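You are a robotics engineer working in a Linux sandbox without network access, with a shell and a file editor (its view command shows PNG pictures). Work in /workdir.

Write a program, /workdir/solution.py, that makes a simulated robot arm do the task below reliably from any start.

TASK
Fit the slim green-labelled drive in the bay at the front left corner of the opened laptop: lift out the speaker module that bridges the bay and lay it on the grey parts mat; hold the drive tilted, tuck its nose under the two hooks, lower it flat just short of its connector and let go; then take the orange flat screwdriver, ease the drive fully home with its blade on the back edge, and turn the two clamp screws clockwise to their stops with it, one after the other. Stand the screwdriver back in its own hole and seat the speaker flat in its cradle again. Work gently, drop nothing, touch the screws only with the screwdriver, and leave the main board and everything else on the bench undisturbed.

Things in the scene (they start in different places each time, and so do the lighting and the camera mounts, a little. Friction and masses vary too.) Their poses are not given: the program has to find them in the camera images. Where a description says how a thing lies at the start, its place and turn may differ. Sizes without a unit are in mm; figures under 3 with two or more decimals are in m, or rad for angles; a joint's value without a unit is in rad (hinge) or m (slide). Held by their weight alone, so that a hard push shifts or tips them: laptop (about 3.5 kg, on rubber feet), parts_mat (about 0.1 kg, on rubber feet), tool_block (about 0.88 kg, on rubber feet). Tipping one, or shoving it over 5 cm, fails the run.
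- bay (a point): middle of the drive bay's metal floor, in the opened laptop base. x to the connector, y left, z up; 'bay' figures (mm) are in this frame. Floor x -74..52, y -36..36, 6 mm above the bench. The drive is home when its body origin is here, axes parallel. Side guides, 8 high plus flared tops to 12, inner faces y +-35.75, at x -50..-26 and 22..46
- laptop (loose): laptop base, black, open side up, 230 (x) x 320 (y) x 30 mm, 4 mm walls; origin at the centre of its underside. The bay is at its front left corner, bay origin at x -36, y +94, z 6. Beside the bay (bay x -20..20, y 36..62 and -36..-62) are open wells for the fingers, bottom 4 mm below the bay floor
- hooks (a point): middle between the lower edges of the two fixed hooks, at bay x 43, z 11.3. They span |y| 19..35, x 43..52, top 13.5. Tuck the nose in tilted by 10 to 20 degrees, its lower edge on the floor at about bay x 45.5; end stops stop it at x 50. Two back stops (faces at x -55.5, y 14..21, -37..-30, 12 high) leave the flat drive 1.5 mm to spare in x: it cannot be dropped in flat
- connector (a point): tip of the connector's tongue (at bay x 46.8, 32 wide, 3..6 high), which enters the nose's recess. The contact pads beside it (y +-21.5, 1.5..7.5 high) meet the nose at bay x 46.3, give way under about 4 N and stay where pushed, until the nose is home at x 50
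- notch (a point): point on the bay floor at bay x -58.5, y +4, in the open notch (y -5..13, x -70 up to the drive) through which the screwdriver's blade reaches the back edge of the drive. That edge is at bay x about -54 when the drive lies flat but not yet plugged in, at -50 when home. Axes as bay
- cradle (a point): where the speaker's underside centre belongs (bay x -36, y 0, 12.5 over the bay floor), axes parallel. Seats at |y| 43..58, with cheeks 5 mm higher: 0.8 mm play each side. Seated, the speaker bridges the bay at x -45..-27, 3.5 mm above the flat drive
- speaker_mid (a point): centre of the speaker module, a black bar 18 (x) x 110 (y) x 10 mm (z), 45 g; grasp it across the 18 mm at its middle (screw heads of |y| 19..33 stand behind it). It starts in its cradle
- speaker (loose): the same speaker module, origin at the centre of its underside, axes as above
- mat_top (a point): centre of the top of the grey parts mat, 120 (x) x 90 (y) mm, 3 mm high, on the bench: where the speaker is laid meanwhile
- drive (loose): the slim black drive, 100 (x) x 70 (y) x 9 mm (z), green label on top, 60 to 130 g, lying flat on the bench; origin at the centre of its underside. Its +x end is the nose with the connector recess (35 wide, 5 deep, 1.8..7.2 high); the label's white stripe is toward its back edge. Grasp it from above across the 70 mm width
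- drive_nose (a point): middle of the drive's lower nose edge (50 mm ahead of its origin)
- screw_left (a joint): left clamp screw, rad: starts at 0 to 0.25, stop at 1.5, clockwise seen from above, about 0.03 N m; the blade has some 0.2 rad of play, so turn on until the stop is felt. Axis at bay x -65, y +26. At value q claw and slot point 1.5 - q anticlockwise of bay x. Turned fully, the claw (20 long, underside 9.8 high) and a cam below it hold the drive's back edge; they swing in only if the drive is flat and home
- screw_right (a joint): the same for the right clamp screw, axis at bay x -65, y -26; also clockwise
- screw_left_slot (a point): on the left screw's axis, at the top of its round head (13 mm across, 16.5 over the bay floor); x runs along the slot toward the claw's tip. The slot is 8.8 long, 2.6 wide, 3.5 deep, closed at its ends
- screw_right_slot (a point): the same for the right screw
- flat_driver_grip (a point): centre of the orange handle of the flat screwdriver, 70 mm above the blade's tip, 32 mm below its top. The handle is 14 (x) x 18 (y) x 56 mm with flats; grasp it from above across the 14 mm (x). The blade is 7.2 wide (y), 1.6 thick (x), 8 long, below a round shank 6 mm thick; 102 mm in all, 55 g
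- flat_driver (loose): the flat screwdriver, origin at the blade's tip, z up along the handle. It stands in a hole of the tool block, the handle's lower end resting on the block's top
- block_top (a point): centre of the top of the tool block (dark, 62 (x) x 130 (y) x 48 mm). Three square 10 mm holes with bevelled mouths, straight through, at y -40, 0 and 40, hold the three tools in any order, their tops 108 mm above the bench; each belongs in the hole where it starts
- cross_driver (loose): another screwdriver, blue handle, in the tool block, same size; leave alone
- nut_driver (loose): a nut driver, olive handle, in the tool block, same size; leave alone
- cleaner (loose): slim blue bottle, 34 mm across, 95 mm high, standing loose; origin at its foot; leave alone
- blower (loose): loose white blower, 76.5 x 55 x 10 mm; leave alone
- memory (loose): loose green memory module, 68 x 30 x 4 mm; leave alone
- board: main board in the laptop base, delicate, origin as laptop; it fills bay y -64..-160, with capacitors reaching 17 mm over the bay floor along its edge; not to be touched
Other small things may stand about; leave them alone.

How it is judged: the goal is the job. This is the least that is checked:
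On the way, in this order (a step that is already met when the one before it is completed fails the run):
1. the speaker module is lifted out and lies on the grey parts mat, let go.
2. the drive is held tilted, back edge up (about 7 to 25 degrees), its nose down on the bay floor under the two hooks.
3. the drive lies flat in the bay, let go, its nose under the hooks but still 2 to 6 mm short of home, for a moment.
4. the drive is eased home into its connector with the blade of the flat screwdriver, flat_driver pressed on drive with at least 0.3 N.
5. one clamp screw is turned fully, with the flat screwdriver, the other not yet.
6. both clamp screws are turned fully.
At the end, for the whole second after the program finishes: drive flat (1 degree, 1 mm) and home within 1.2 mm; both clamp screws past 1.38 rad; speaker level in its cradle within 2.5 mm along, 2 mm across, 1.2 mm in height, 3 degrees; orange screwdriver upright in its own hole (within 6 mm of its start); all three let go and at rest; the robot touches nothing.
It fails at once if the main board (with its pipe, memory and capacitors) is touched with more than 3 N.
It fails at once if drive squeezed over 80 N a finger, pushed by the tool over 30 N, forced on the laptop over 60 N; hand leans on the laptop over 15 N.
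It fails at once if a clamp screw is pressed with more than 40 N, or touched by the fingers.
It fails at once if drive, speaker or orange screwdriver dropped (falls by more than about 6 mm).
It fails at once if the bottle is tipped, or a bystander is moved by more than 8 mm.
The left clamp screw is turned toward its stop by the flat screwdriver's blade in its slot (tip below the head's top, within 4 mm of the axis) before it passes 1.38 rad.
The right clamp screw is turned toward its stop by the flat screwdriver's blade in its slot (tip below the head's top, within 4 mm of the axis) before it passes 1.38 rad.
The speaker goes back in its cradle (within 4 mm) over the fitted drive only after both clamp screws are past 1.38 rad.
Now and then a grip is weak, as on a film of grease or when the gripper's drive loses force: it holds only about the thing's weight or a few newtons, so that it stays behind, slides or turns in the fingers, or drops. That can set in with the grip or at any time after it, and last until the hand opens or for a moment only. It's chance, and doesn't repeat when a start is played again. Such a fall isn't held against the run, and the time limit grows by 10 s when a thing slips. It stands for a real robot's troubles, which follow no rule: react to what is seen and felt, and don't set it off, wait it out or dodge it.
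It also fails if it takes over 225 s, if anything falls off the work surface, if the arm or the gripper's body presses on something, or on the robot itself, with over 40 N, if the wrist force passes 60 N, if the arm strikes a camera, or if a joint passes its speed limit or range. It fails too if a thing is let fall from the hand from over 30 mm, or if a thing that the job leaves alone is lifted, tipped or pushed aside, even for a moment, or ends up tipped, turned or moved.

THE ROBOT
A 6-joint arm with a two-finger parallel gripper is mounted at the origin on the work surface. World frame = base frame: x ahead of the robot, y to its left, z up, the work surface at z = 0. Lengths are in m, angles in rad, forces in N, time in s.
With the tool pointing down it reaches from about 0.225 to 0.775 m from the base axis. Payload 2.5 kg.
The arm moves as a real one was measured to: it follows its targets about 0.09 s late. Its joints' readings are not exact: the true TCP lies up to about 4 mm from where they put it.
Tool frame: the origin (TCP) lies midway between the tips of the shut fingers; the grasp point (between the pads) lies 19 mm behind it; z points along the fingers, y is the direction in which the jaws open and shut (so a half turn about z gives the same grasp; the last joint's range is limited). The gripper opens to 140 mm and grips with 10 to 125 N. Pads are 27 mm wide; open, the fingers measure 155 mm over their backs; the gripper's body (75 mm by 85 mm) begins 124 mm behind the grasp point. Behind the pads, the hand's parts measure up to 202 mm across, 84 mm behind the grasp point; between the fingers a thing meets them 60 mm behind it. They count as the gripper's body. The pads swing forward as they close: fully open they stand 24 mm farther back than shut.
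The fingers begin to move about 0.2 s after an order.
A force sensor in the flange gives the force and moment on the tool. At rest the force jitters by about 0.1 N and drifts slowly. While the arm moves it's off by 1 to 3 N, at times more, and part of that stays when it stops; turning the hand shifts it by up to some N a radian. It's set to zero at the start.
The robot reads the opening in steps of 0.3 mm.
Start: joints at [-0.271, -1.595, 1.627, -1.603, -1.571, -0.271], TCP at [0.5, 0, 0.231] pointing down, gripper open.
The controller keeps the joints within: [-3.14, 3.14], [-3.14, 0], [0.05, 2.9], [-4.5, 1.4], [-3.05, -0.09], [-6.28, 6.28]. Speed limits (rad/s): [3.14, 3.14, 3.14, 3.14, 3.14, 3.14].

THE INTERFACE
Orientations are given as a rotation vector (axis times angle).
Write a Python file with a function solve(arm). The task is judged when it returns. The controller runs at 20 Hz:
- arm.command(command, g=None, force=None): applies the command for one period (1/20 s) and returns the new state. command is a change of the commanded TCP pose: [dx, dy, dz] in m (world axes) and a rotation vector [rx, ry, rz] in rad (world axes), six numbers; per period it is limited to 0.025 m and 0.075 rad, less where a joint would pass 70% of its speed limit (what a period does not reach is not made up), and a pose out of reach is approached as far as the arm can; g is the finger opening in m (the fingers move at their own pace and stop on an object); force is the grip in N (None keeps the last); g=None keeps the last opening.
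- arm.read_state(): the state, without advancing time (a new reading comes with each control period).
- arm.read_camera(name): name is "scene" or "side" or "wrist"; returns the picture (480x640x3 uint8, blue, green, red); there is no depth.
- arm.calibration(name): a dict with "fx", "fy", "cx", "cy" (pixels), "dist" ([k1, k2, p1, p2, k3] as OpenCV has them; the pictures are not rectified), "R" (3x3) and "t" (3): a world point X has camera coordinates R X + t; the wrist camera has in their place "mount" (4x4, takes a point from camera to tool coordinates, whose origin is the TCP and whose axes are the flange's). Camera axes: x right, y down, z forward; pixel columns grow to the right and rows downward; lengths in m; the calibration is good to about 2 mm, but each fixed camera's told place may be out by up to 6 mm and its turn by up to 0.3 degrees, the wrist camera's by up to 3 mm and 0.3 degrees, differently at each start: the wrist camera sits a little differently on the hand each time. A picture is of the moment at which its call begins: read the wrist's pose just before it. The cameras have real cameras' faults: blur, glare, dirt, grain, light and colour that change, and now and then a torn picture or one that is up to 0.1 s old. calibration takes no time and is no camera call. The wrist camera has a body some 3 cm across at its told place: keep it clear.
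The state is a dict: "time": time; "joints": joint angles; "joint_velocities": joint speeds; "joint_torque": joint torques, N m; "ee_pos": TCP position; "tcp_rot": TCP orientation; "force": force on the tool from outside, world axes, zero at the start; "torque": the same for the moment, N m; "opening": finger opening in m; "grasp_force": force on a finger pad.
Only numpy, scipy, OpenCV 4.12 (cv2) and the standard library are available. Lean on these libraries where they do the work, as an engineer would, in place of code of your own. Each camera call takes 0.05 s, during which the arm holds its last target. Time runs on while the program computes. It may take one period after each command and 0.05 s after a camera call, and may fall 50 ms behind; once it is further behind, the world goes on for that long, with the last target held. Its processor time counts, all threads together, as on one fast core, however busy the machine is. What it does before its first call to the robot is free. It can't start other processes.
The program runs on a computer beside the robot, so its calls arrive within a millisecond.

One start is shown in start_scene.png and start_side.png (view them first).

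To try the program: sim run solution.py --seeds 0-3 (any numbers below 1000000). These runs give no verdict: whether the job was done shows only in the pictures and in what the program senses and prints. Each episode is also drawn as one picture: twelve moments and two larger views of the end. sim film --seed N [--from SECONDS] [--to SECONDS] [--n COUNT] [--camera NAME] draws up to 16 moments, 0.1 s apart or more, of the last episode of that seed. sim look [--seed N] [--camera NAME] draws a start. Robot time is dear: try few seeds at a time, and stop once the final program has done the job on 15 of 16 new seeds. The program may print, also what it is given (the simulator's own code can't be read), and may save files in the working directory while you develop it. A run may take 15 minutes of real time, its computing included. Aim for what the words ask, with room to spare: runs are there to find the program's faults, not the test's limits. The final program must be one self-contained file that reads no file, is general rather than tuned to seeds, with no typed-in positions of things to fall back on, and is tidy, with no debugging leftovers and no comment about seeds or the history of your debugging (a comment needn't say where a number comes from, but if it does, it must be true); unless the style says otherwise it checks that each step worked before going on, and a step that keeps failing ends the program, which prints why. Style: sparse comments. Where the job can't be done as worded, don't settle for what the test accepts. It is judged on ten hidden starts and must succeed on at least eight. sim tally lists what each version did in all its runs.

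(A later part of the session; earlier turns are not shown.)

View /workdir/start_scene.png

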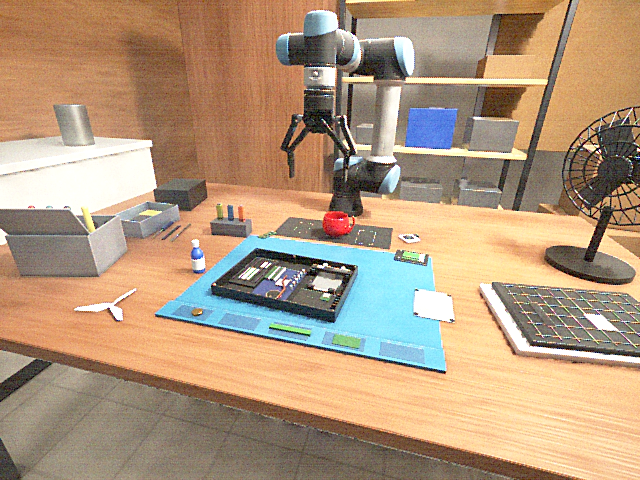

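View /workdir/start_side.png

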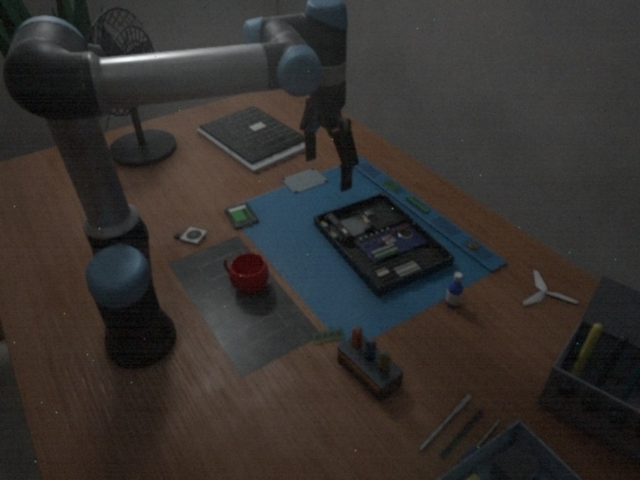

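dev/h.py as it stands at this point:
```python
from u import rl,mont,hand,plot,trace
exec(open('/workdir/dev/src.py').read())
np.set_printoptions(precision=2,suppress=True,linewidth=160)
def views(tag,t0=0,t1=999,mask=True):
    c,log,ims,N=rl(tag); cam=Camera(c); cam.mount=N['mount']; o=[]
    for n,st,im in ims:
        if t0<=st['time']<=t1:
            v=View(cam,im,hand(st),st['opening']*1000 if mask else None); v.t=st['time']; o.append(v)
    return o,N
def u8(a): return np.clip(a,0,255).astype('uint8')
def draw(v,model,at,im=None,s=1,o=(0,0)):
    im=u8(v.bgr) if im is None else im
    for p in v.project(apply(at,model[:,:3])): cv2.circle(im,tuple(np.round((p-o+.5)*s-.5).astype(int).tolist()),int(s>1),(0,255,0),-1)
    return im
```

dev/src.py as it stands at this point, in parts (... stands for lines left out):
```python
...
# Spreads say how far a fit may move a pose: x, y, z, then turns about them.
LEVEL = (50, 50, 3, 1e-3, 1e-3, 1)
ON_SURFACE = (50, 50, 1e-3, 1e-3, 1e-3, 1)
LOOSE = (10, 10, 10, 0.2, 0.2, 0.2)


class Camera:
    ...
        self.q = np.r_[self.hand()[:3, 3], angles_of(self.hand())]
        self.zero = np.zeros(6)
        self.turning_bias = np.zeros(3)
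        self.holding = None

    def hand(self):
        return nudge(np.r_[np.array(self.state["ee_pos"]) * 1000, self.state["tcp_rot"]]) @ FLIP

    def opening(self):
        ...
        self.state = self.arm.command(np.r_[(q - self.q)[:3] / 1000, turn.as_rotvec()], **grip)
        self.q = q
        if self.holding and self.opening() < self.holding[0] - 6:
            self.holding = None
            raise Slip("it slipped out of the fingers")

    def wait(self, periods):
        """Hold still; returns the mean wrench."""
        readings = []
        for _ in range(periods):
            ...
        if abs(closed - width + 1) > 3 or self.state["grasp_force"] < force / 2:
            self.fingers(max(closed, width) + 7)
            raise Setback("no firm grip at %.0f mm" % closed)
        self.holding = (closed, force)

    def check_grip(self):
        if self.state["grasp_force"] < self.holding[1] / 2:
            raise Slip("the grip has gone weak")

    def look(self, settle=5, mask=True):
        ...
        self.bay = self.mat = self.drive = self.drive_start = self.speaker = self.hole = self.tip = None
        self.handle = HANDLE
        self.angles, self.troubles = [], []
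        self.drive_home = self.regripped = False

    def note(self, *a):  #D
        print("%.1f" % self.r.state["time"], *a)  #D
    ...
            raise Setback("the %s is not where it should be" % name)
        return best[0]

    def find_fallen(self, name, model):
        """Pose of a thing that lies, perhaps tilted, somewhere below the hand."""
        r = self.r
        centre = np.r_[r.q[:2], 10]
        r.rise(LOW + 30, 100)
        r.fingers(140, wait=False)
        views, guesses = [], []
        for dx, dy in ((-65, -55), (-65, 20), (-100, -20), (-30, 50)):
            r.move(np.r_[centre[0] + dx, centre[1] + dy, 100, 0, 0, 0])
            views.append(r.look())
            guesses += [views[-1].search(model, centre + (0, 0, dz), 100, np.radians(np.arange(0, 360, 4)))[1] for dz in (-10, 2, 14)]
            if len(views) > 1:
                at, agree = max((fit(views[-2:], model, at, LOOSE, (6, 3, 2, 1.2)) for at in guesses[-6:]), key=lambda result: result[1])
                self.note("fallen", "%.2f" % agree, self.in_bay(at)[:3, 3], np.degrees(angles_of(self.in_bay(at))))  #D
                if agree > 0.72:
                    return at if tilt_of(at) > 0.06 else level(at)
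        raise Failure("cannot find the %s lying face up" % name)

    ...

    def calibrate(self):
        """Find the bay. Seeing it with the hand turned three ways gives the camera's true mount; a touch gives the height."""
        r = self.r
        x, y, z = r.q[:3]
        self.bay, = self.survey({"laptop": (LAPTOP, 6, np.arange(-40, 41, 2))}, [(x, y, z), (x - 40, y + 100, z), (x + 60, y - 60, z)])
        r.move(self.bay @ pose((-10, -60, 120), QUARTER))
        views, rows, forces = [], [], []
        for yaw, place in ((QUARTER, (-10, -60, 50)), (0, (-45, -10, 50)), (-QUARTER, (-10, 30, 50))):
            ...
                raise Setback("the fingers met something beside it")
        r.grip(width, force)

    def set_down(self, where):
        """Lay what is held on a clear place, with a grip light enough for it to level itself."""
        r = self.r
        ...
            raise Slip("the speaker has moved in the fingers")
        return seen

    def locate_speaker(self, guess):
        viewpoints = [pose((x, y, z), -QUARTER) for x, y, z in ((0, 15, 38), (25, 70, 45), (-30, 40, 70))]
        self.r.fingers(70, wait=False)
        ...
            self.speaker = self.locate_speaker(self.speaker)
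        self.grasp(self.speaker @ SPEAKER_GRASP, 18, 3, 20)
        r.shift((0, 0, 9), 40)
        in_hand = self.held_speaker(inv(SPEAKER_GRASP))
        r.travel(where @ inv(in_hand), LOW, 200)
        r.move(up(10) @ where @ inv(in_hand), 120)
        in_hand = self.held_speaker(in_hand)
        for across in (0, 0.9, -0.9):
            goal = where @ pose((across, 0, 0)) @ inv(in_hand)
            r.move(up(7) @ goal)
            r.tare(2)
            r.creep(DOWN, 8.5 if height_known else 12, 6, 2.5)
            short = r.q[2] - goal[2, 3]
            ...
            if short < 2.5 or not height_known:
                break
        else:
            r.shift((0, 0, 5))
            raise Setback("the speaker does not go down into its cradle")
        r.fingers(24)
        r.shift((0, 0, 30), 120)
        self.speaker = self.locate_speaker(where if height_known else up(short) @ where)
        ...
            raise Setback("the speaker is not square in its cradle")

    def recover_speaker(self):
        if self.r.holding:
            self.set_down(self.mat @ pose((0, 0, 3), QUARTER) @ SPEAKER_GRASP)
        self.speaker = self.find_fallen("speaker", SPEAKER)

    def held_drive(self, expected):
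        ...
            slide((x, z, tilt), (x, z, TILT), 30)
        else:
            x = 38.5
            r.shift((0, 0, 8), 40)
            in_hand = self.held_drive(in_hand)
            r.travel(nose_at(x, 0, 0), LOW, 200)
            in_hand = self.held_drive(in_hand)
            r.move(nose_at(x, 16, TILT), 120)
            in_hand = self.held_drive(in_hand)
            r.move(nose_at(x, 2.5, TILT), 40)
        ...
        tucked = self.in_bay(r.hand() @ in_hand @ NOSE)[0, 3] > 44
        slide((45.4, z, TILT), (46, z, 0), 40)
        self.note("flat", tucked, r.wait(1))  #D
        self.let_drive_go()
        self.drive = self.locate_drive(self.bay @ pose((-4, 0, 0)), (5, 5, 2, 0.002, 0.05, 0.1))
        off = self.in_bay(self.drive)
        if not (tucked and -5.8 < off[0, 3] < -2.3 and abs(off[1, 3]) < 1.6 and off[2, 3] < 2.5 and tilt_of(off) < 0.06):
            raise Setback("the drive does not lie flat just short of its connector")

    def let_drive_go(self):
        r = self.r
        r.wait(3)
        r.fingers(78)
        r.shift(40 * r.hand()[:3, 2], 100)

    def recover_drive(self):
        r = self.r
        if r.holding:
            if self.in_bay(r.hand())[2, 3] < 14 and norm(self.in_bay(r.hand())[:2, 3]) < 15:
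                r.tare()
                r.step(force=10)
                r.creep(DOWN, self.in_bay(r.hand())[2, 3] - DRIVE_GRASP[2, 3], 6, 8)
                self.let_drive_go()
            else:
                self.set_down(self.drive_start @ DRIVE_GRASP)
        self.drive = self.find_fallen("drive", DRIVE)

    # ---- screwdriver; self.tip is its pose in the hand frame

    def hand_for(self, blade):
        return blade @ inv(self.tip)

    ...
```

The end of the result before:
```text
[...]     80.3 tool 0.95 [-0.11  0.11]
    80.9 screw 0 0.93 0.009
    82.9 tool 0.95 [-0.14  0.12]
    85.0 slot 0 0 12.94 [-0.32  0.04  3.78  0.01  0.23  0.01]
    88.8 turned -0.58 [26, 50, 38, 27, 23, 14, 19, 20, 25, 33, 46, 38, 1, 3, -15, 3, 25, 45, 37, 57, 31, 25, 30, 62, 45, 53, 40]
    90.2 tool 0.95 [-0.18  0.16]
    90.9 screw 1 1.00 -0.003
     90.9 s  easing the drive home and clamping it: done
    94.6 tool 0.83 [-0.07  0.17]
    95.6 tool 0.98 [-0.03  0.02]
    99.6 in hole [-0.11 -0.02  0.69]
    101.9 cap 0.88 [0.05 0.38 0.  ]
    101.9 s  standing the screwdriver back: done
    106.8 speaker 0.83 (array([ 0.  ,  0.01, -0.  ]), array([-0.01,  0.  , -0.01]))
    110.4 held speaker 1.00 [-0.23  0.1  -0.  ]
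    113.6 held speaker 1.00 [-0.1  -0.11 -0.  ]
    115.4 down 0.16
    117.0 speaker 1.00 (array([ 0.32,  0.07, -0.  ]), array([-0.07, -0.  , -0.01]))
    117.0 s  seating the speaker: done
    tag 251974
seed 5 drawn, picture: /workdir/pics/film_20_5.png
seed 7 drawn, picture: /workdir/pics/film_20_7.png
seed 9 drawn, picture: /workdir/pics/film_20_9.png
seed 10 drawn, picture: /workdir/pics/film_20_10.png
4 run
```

```bash
cd /workdir/dev; python3 - <<'E'
from h import *
c,log,ims,N=rl('240819'); plot(log,t0=113,t1=147)
V,N=views('240819',116,146); mont([u8(v.bgr) for v in V],3)
E
```

View /workdir/m.png

View /workdir/m2.png

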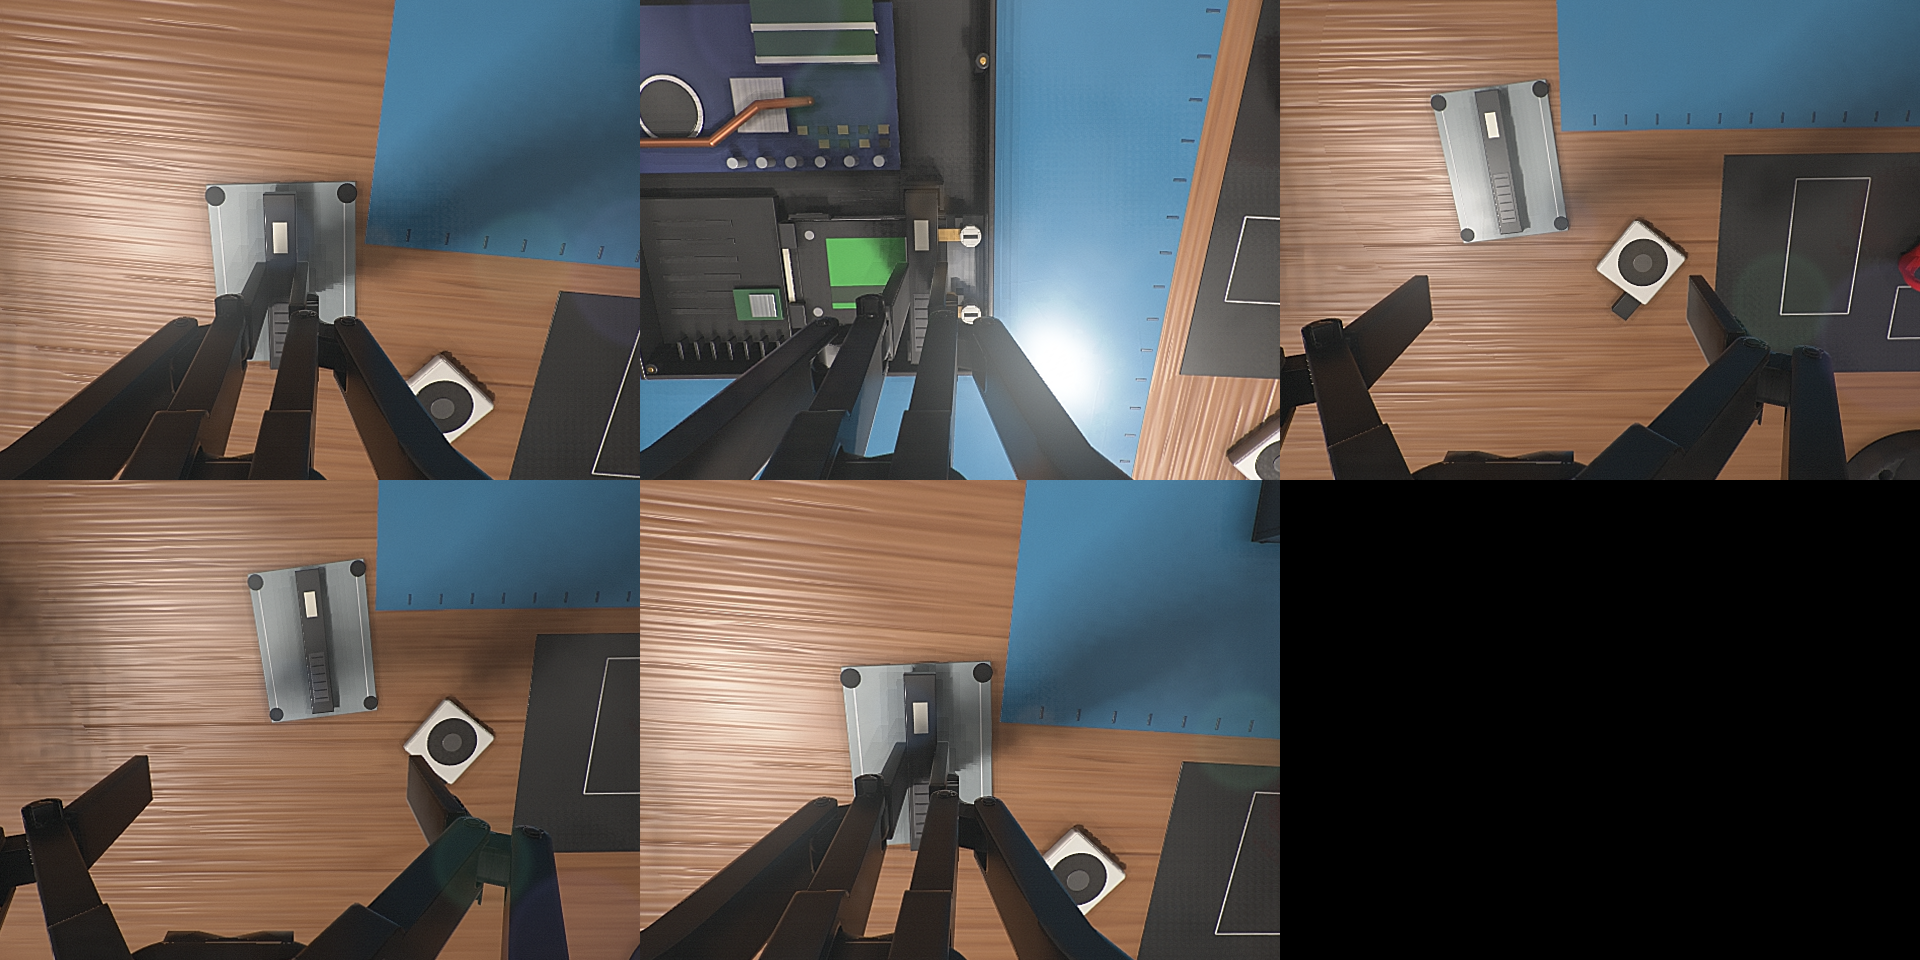

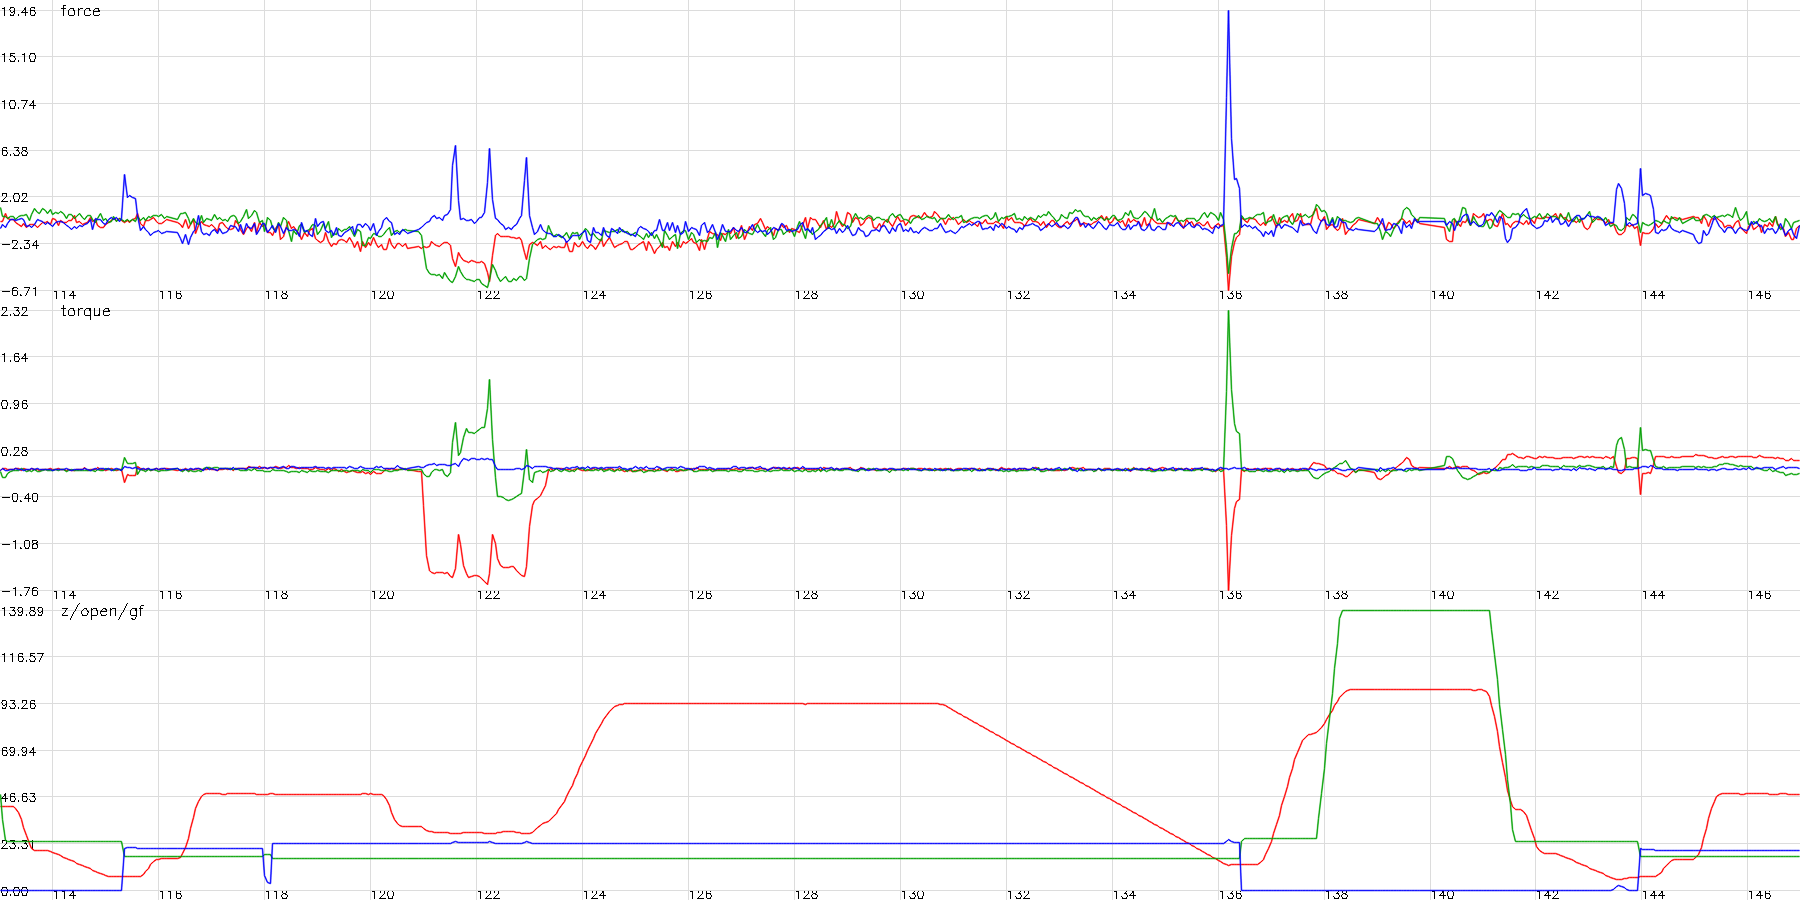

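```bash
cd /workdir/dev; python3 - <<'E'
exec(open('ed.py').read())
R("        self.holding = None\n\n    def hand","        self.holding = None\n        self.faltered = False\n\n    def hand")
R('''            raise Slip("it slipped out of the fingers")
''','''            raise Slip("it slipped out of the fingers")
        if self.holding and self.state["grasp_force"] < self.holding[1] / 2:
            self.faltered = True
''')
R("        self.holding = (closed, force)\n","        self.holding, self.faltered = (closed, force), False\n")
R('''        if self.state["grasp_force"] < self.holding[1] / 2:
            raise Slip("the grip has gone weak")''','''        if self.faltered:
            raise Slip("the grip went weak")''')
between("    def set_down(","    def locate_speaker(",'''    def set_down(self, height):
        """Lower what is held until it lands, press it level with a light grip, and let go."""
        r = self.r
        r.tare()
        if r.creep(DOWN, max(r.q[2] - height, 0), 10, 2):
            r.holding = None
            r.fingers(0, 10)
            r.creep(DOWN, max(r.q[2] - height, 0), 5, 6)
        r.fingers(max(r.opening(), 17) + 8)

    def check_speaker(self, in_hand, play):
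        r = self.r
        at, agree = fit([r.look()], SPEAKER, r.hand() @ in_hand, (1, 3, 1e-3, 1e-3, 1e-3, 1e-3), (3, 1.5, 1.2))
        off = (inv(r.hand() @ in_hand) @ at)[:3, 3]
        self.note("held speaker %.2f" % agree, off)  #D
        r.check_grip()
        if agree < 0.5 or norm(off) > play:
            raise Slip("the speaker has moved in the fingers")
        return in_hand @ pose((0, off[1], 0))

''')
R("in_hand = self.held_speaker(inv(SPEAKER_GRASP))","in_hand = self.check_speaker(pose(yaw=self.jaw_yaw) @ inv(SPEAKER_GRASP), 1.5)")
R('''        r.move(up(10) @ where @ inv(in_hand), 120)
        in_hand = self.held_speaker(in_hand)
''','''        r.move(up(18) @ where @ inv(in_hand), 120)
        in_hand = self.check_speaker(in_hand, 0.9)
''')
R("            r.move(up(7) @ goal)\n","            r.move(up(7) @ goal, 60)\n")
R('''        else:
            r.shift((0, 0, 5))
            raise Setback("the speaker does''','''        else:
            raise Setback("the speaker does''')
R('''        if self.r.holding:
            self.set_down(self.mat @ pose((0, 0, 3), QUARTER) @ SPEAKER_GRASP)
        self.speaker = self.find_fallen("speaker", SPEAKER)''','''        r = self.r
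        if r.holding:
            over_laptop = norm(self.in_bay(r.hand())[:2, 3]) < 80
            self.set_down(((self.bay @ CRADLE if over_laptop else self.mat @ up(2)) @ SPEAKER_GRASP)[2, 3])
        self.speaker = self.find_fallen("speaker", SPEAKER, (10, 10, 10, 0.2, 1e-3, 0.2))''')
R("def find_fallen(self, name, model):","def find_fallen(self, name, model, spread):")
R("at, LOOSE, (6","at, spread, (6")
R("LOOSE = (10, 10, 10, 0.2, 0.2, 0.2)\n","")
R("return at if tilt_of(at) > 0.06 else level(at)","return at if tilt_of(at) > 0.05 else level(at)")
between("    def recover_drive(","    # ---- screwdriver",'''    def recover_drive(self):
        r = self.r
        if r.holding:
            hand = self.in_bay(r.hand())
            if hand[2, 3] < 14 and norm(hand[:2, 3]) < 15:
                self.set_down((self.bay @ DRIVE_GRASP)[2, 3])
            elif norm(r.q[:2] - self.drive[:2, 3]) < 10:
                self.set_down((self.drive @ DRIVE_GRASP)[2, 3])
            else:
                r.travel(self.drive_start @ DRIVE_GRASP, LOW + 30, 150)
                r.move(self.drive_start @ up(30), 40)
                self.set_down((self.drive_start @ DRIVE_GRASP)[2, 3])
        self.drive = self.find_fallen("drive", DRIVE, (10, 10, 10, 0.2, 0.2, 0.2))

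''')
between("    def let_drive_go(","    def recover_drive(","")
R("        self.let_drive_go()\n","        r.wait(3)\n        r.fingers(78)\n        r.shift((0, 0, 40), 100)\n")
R('''            r.shift((0, 0, 8), 40)
            in_hand = self.held_drive(in_hand)
''','''            r.shift((0, 0, 8), 40)
            in_hand = self.held_drive(in_hand)
            r.check_grip()
            self.jaw_yaw = np.clip(angles_of(in_hand)[0], -0.008, 0.008)
''')
R("        self.drive_home = self.regripped = False","        self.drive_home = self.regripped = False\n        self.jaw_yaw = 0.0")
save()
E
cat > inj.py <<'E'

# development only: loosen the fingers for a moment, a set time after the n-th firm grip
_cmd=Rec.command
def _inject(s,c,g=None,force=None):
    if not hasattr(s,'n'): s.n=0; s.k=0; s.until=-1
    job=NOTES.get('job'); s.k+=1
    if job and job.r.holding and s.until<0 and PLAN:
        name,cond,periods,gap=PLAN[0]
        if cond(job,job.in_bay(job.r.hand())[:3,3]):
            PLAN.pop(0); print('INJECT',name); s.until=s.k+periods; s.f=job.r.holding[1]; g=(job.r.holding[0]+gap)/1000
    elif s.k==s.until:
        s.until=-1
        if job.r.holding: g=0.0
    return _cmd(s,c,g=g,force=force)
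Rec.command=_inject
_init=Job.__init__
def _i(s,arm): _init(s,arm); NOTES['job']=s
Job.__init__=_i
_dump=pickle.dump
pickle.dump=lambda o,f:(NOTES.pop('job',0),_dump(o,f))
def w(j): return j.r.holding[0]
E
(cat src.py rec.py inj.py; cat <<'E'
PLAN=[('speaker over wall',lambda j,p:15<w(j)<19 and p[1]>35,4,4),
      ('drive mid carry',lambda j,p:w(j)>60 and p[2]>38 and 60<p[1]<170,4,6),
      ('tool over left screw',lambda j,p:w(j)<14 and j.drive_home and abs(p[1]-26)<1 and p[2]<74,2,2.5),
      ('speaker over cradle',lambda j,p:15<w(j)<19 and j.drive_home and abs(p[1])<3 and p[2]<40,4,4)]
E
) > runi.py; cd ..; sim run dev/runi.py --seeds 11-12 > o.txt; cut -c1-150 o.txt
```

```text
seed 11: ran (169.74 s, 2.29 s of it while the program computed)
  peaks (forces smoothed over 0.04 s; joint_speed as a share of its limit): {'wrist_N': 13.39, 'joint_speed': 0.47}
  printed:
    0.5 laptop 0.57 0.90 [507.14  -1.39   7.82]
    8.1 calibrated 0.91 [509.15   0.75   7.01] [ 1.3   1.45 -0.36] [ 3.89 -4.98]
    8.1 screw 0 1.00 1.396
    8.1 screw 1 0.98 1.482
    12.0 floor 0.03
    15.0 drive 0.82 0.98 [372.87 224.17   1.39]
    15.0 parts mat 0.78 1.00 [554.96 365.02   0.04]
    18.6 speaker 1.00 (array([-0.06, -0.01, -0.  ]), array([ 0.09, -0.  , -0.01]))
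    22.1 held speaker 1.00 [-0.24 -0.11 -0.  ]
    INJECT speaker over wall
     23.6 s  laying the speaker on the mat: it slipped out of the fingers
    26.8 fallen 1.00 [-21.15 118.81  -7.21] [51.15 -0.    0.15]
    28.9 speaker 1.00 (array([ 0.23,  0.35, -0.  ]), array([ 0.03, -0.  ,  0.  ]))
    32.5 held speaker 1.00 [-0.2  -0.02 -0.  ]
    35.6 held speaker 1.00 [-0.15  0.2   0.  ]
    37.5 down 0.15
    39.1 speaker 1.00 (array([ 0.09, -0.12,  0.  ]), array([-0.33, -0.  ,  0.01]))
     39.1 s  laying the speaker on the mat: done
    41.4 drive 0.97 (array([-0.66, -0.59, -0.79]), array([-0.05, -0.01,  0.  ]))
    45.0 held drive 0.99 [ 0.23  0.19 -0.25] [-0.25 -0.82  0.03]
    INJECT drive mid carry
     47.4 s  laying the drive in the bay: it slipped out of the fingers
    50.1 fallen 0.92 [-40.65 126.53  -8.16] [15.49  0.1   1.37]
    52.0 drive 0.95 (array([-0.17,  0.06,  1.6 ]), array([ 0.01, -0.01,  0.  ]))
    55.6 held drive 0.97 [ 0.18  0.19 -0.26] [-0.28 -0.74  0.02]
    57.6 held drive 0.95 [ 0.11  0.25 -0.41] [-0.29 -0.64  0.04]
    58.5 held drive 0.99 [ 0.19  0.22 -0.4 ] [-0.3  -0.99  0.07]
    60.9 held drive 0.99 [ 0.24  0.21 -0.35] [-0.32 -1.2   0.09]
    60.9 nose on floor 0.52
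    61.9 tucked [-1.18  0.23  0.17  0.04  0.29 -0.04]
    62.3 held drive 0.99 [ 0.19  0.22 -0.38] [-0.31 -1.04  0.11]
    64.4 flat True [-0.55  0.24  1.16  0.04  0.39 -0.01]
    66.4 drive 0.89 (array([ 0.04, -0.22,  0.28]), array([ 0.12, -0.51, -0.01]))
     66.4 s  laying the drive in the bay: done
    69.4 tool block 0.76 0.97 [ 419.17 -415.52    0.92]
    70.8 block 0.99 orange [-0.    0.02  0.27]
    73.2 cap 0.65 [0.31 0.36 0.  ]
    76.2 tool ref 0.81 [ -0.08  -0.01 -51.  ] [-0.    0.06 -0.01]
    77.1 tool 0.86 [-0.03  0.05]
    80.7 tool 0.93 [-0.06  0.15]
    81.7 tool 0.83 [-0.09 -0.03]
    84.7 tip -0.62
    88.1 pushed [-49.84   4.07   1.93] [-7.97  0.42  1.88  0.33  3.02  0.02]
    89.3 tool 0.93 [-0.11  0.03]
    90.1 drive 0.90 [-0.16 -0.6   0.  ]
    91.0 tool 0.88 [-0.03  0.12]
    INJECT tool over left screw
    91.9 slot 0 0 18.33 [-2.43  0.44  9.27  0.18  0.88  0.  ]
    92.3 slot 1.1 0 18.34 [-2.7  -1.26  8.92 -0.48  0.9  -0.  ]
    92.8 slot -1.1 0 18.38 [-1.16  2.36  8.96  0.91  0.3   0.01]
    93.2 slot 0 0.7 18.42 [-0.61 -1.05  7.56 -0.41  0.18  0.01]
    93.7 slot 0 -0.7 18.27 [-4.42  1.08 10.53  0.32  1.56  0.02]
    94.1 slot 2.2 0 18.36 [-3.46 -3.06  9.29 -1.29  1.17  0.02]
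    94.6 slot -2.2 0 18.38 [-0.98  3.06  8.74  1.26  0.18  0.02]
    95.0 slot 1.1 0.7 18.42 [-0.12 -0.82  8.35 -0.44  0.15  0.01]
    95.5 slot 1.1 -0.7 18.27 [-4.65 -0.23 10.68 -0.12  1.73  0.02]
    95.9 slot -1.1 0.7 18.44 [ 0.57  1.8   7.21  0.67 -0.23 -0.01]
    96.4 slot -1.1 -0.7 18.27 [-3.86  1.17 10.89  0.5   1.44  0.01]
     96.5 s  easing the drive home and clamping it: the blade does not enter the slot
    97.1 tool 0.38 [-0.97 -0.47]
     97.1 s  easing the drive home and clamping it: the grip went weak
    97.4 tool now 0.98 [  0.07  -0.02 -56.63] [-0.    0.27 -0.01]
    99.2 tool now 0.95 [  0.08  -0.02 -56.69] [-0.    0.23 -0.01]
    100.8 tool now 0.98 [  0.18  -0.01 -50.89] [-0.    0.07 -0.01]
    101.6 tool 0.98 [ 0.01 -0.01]
    102.4 tool 0.93 [-0.09 -0.09]
    105.9 tip -0.20
    106.9 tool 0.93 [-0.1  -0.04]
    107.7 tool 0.98 [0.03 0.02]
    109.9 slot 0 0 12.96 [-1.64  0.43  4.07  0.11  0.39 -0.  ]
    115.0 turned -0.90 [39, 42, 47, 29, 46, 33, 13, 51, 38, 33, 23, 40, 42, 57, 45, 44, 52, 47, 68, 83, 57, 50, 60, 56, 72, 58, 79, 69, 49, 74, 83, 68
    116.6 tool 0.86 [0.03 0.04]
    117.2 screw 0 1.00 0.002
    119.2 tool 0.95 [-0.04  0.03]
    121.3 slot 0 0 13.09 [-0.32  0.27  3.45  0.08  0.22  0.  ]
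    126.5 turned -0.91 [44, 36, 35, 41, 37, 41, 44, 41, 51, 58, 45, 46, 44, 49, 39, 45, 35, 52, 43, 54, 49, 44, 79, 61, 66, 66, 62, 53, 59, 60, 65, 51
    128.2 tool 0.86 [-0.1   0.07]
    128.8 screw 1 1.00 -0.028
    128.8 s  easing the drive home and clamping it: done
    132.2 tool 0.88 [0.02 0.01]
    133.3 tool 0.93 [ 0.03 -0.02]
    137.2 in hole [-0.04 -0.06  0.69]
    139.5 cap 0.68 [ 0.14 -0.53  0.  ]
    139.5 s  standing the screwdriver back: done
    144.9 speaker 1.00 (array([0.01, 0.1 , 0.  ]), array([-0.02, -0.  ,  0.01]))
    148.5 held speaker 1.00 [-0.   -0.03 -0.  ]
    INJECT speaker over cradle
    152.3 held speaker 0.61 [-1.21  0.58 -0.  ]
    152.3 s  seating the speaker: the grip went weak
    152.4 s  seating the speaker: it slipped out of the fingers
    156.5 fallen 1.00 [-36.01  -0.35  10.97] [ 1.03 -0.02  0.8 ]
    159.6 speaker 1.00 (array([0.15, 0.61, 0.  ]), array([ 0.12, -0.  ,  0.01]))
    163.2 held speaker 0.97 [ 0.02 -0.11 -0.  ]
    164.2 held speaker 1.00 [ 0.02  0.   -0.  ]
    166.5 down -1.41
    168.1 speaker 1.00 (array([ 0.09, -0.49,  0.  ]), array([-0.05, -0.  ,  0.  ]))
    168.1 s  seating the speaker: done
    tag 323256
seed 12: ran (175.65 s, 2.35 s of it while the program computed)
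  peaks (forces smoothed over 0.04 s; joint_speed as a share of its limit): {'wrist_N': 11.56, 'joint_speed': 0.5}
  printed:
    0.5 laptop 0.56 0.93 [511.39 200.55   9.64]
    8.2 calibrated 0.91 [511.82 200.84   9.76] [-1.95  1.45  0.05] [ 3.42 -1.12]
    8.2 screw 0 0.99 1.329
    8.2 screw 1 0.94 1.311
    12.8 floor -2.76
    15.8 drive 0.76 0.97 [397.89 383.28  -0.13]
    15.8 parts mat 0.79 0.98 [567.13 374.2    0.47]
    19.2 speaker 0.91 (array([-0.17, -0.13, -0.  ]), array([ 0.  ,  0.  , -0.01]))
    22.8 held speaker 1.00 [-0.31  0.02 -0.  ]
    INJECT speaker over wall
     24.3 s  laying the speaker on the mat: it slipped out of the fingers
    27.1 fallen 1.00 [  2.57 114.78  -8.11] [76.52 -0.   -0.01]
    29.0 speaker 1.00 (array([-0.13,  0.37,  0.  ]), array([ 0.03, -0.  ,  0.  ]))
    32.4 held speaker 0.94 [-0.67 -0.84 -0.  ]
    34.3 held speaker 0.97 [-0.67  0.07 -0.  ]
    35.7 down 2.72
    37.3 speaker 0.93 (array([-0.45, -0.  , -0.  ]), array([-0.11, -0.  , -0.01]))
     37.3 s  laying the speaker on the mat: done
    41.2 drive 0.98 (array([ 0.55, -0.65,  0.11]), array([-0.11, -0.01,  0.01]))
    44.9 held drive 0.98 [ 0.13  0.08 -0.38] [-0.11  0.04  0.03]
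    INJECT drive mid carry
     46.7 s  laying the drive in the bay: it slipped out of the fingers
    50.2 fallen 0.98 [-70.05 159.54  -7.59] [-93.33   0.34  -0.89]
    53.4 drive 0.99 (array([ 0.28, -0.18,  0.5 ]), array([-0.03, -0.01,  0.01]))
    57.1 held drive 0.97 [ 0.51 -0.15  0.34] [-0.2  -0.31  0.04]
    59.8 held drive 0.98 [ 0.41 -0.23  0.53] [-0.24 -0.73  0.08]
    60.7 held drive 0.95 [ 0.27 -0.21  0.47] [-0.25 -0.53  0.1 ]
    63.0 held drive 0.97 [ 0.32 -0.2   0.5 ] [-0.25 -0.8   0.12]
    63.0 nose on floor 0.70
    64.1 tucked [-0.79  0.36  0.01  0.02  0.21 -0.01]
    64.5 held drive 0.94 [ 0.24 -0.19  0.44] [-0.26 -0.54  0.15]
    66.5 flat True [-0.65 -0.11  0.36 -0.05  0.41  0.02]
    68.6 drive 0.98 (array([0.21, 0.1 , 0.27]), array([ 0.22, -1.58,  0.01]))
     68.6 s  laying the drive in the bay: done
    72.5 tool block 0.70 0.92 [ 444.41 -438.53    1.2 ]
    73.9 block 0.96 orange [ 0.13  0.   -0.1 ]
    76.3 cap 0.90 [0.43 0.44 0.  ]
    79.4 tool ref 0.98 [ -0.89  -0.   -51.  ] [ 0.    0.42 -0.  ]
    80.2 tool 0.90 [-0.   -0.03]
    85.6 tool 0.95 [-0.04  0.26]
    86.7 tool 0.86 [-0.14  0.06]
    89.7 tip -0.76
    93.1 pushed [-49.82   4.04   1.96] [-7.1   0.59  1.71  0.17  2.79  0.  ]
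    94.3 tool 0.83 [-0.08 -0.05]
    95.1 drive 0.88 [ 0.19  0.23 -0.  ]
    96.0 tool 0.95 [-0.03  0.14]
    INJECT tool over left screw
    96.9 slot 0 0 18.39 [-2.24 -0.19  8.19 -0.14  0.78  0.  ]
    97.4 slot 1.1 0 18.42 [-1.85 -1.23  8.22 -0.4   0.47  0.01]
    97.8 slot -1.1 0 18.49 [-0.24  0.95  6.19  0.55  0.02  0.01]
    98.3 slot 0 0.7 18.45 [-0.6  -1.06  6.98 -0.49  0.09 -0.03]
    98.7 slot 0 -0.7 18.36 [-3.32 -0.01  9.18  0.06  1.13  0.  ]
    99.2 slot 2.2 0 18.38 [-2.43 -2.11  8.56 -0.94  0.75 -0.  ]
    99.7 slot -2.2 0 18.53 [ 0.33  3.22  5.92  1.29 -0.24  0.  ]
    100.1 slot 1.1 0.7 18.43 [-1.05 -2.53  7.11 -0.59  0.17  0.03]
    100.6 slot 1.1 -0.7 18.36 [-3.07  0.04  8.32  0.01  1.15 -0.  ]
    101.0 slot -1.1 0.7 18.51 [ 0.36  1.34  6.33  0.44 -0.3  -0.01]
    101.5 slot -1.1 -0.7 18.40 [-2.6   1.3   8.02  0.61  0.9  -0.  ]
    101.6 s  easing the drive home and clamping it: the blade does not enter the slot
    102.2 tool 0.29 [-0.93 -0.42]
    102.2 s  easing the drive home and clamping it: the grip went weak
    102.5 tool now 1.00 [  0.02  -0.01 -57.61] [-0.    0.1  -0.01]
    104.2 tool now 1.00 [  0.1   -0.01 -57.67] [-0.    0.03 -0.01]
    105.8 tool now 0.93 [  0.     0.01 -49.49] [-0.   -0.04  0.01]
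    106.7 tool 0.93 [ 0.06 -0.02]
    107.5 tool 0.86 [-0.08 -0.17]
    110.9 tip 0.20
    111.9 tool 0.83 [-0.07 -0.17]
    112.8 tool 0.93 [ 0.06 -0.01]
    114.9 slot 0 0 12.95 [-0.46 -0.09  3.51 -0.01  0.32  0.01]
    120.0 turned -0.91 [61, 86, 72, 50, 61, 58, 55, 57, 69, 79, 53, 74, 86, 51, 76, 70, 83, 60, 64, 69, 97, 81, 79, 92, 72, 64, 79, 103, 91, 99, 107, 
    121.6 tool 0.93 [ 0.08 -0.14]
    122.3 screw 0 1.00 0.023
    124.1 tool 0.95 [-0.03 -0.02]
    126.3 slot 0 0 12.97 [-1.43  0.3   3.99 -0.01  0.34  0.02]
    131.2 turned -0.90 [47, 48, 63, 35, 55, 38, 49, 53, 55, 82, 52, 60, 62, 52, 56, 79, 59, 74, 63, 70, 74, 78, 93, 82, 84, 64, 85, 92, 103, 93, 110, 
    132.8 tool 0.95 [-0.05 -0.16]
    133.5 screw 1 1.00 -0.008
    133.5 s  easing the drive home and clamping it: done
    138.7 tool 0.90 [ 0.1  -0.19]
    139.7 tool 1.00 [ 0.11 -0.17]
    143.7 in hole [-0.1  -0.03  0.79]
    146.0 cap 0.95 [0.22 0.14 0.  ]
    146.0 s  standing the screwdriver back: done
    151.9 speaker 0.93 (array([-0.  , -0.04, -0.  ]), array([-0.01, -0.  , -0.01]))
    155.5 held speaker 0.94 [-0.58  0.07 -0.  ]
    INJECT speaker over cradle
    158.4 held speaker 0.94 [-1.69 -3.63 -0.  ]
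    158.4 s  seating the speaker: the grip went weak
    158.4 s  seating the speaker: it slipped out of the fingers
    162.5 fallen 1.00 [-35.92   0.72  10.73] [ 0.37 -0.    0.42]
    165.5 speaker 0.89 (array([ 0.02,  0.13, -0.  ]), array([ 0.01,  0.  , -0.  ]))
    169.1 held speaker 1.00 [-0.01 -0.1  -0.  ]
    170.2 held speaker 1.00 [-0.01  0.   -0.  ]
    172.4 down -1.50
    174.0 speaker 0.84 (array([-0.05, -0.4 , -0.  ]), array([-0.02,  0.  , -0.01]))
    174.0 s  seating the speaker: done
    tag 546389
seed 11 drawn, picture: /workdir/pics/film_22_11.png
seed 12 drawn, picture: /workdir/pics/film_22_12.png
2 run
```

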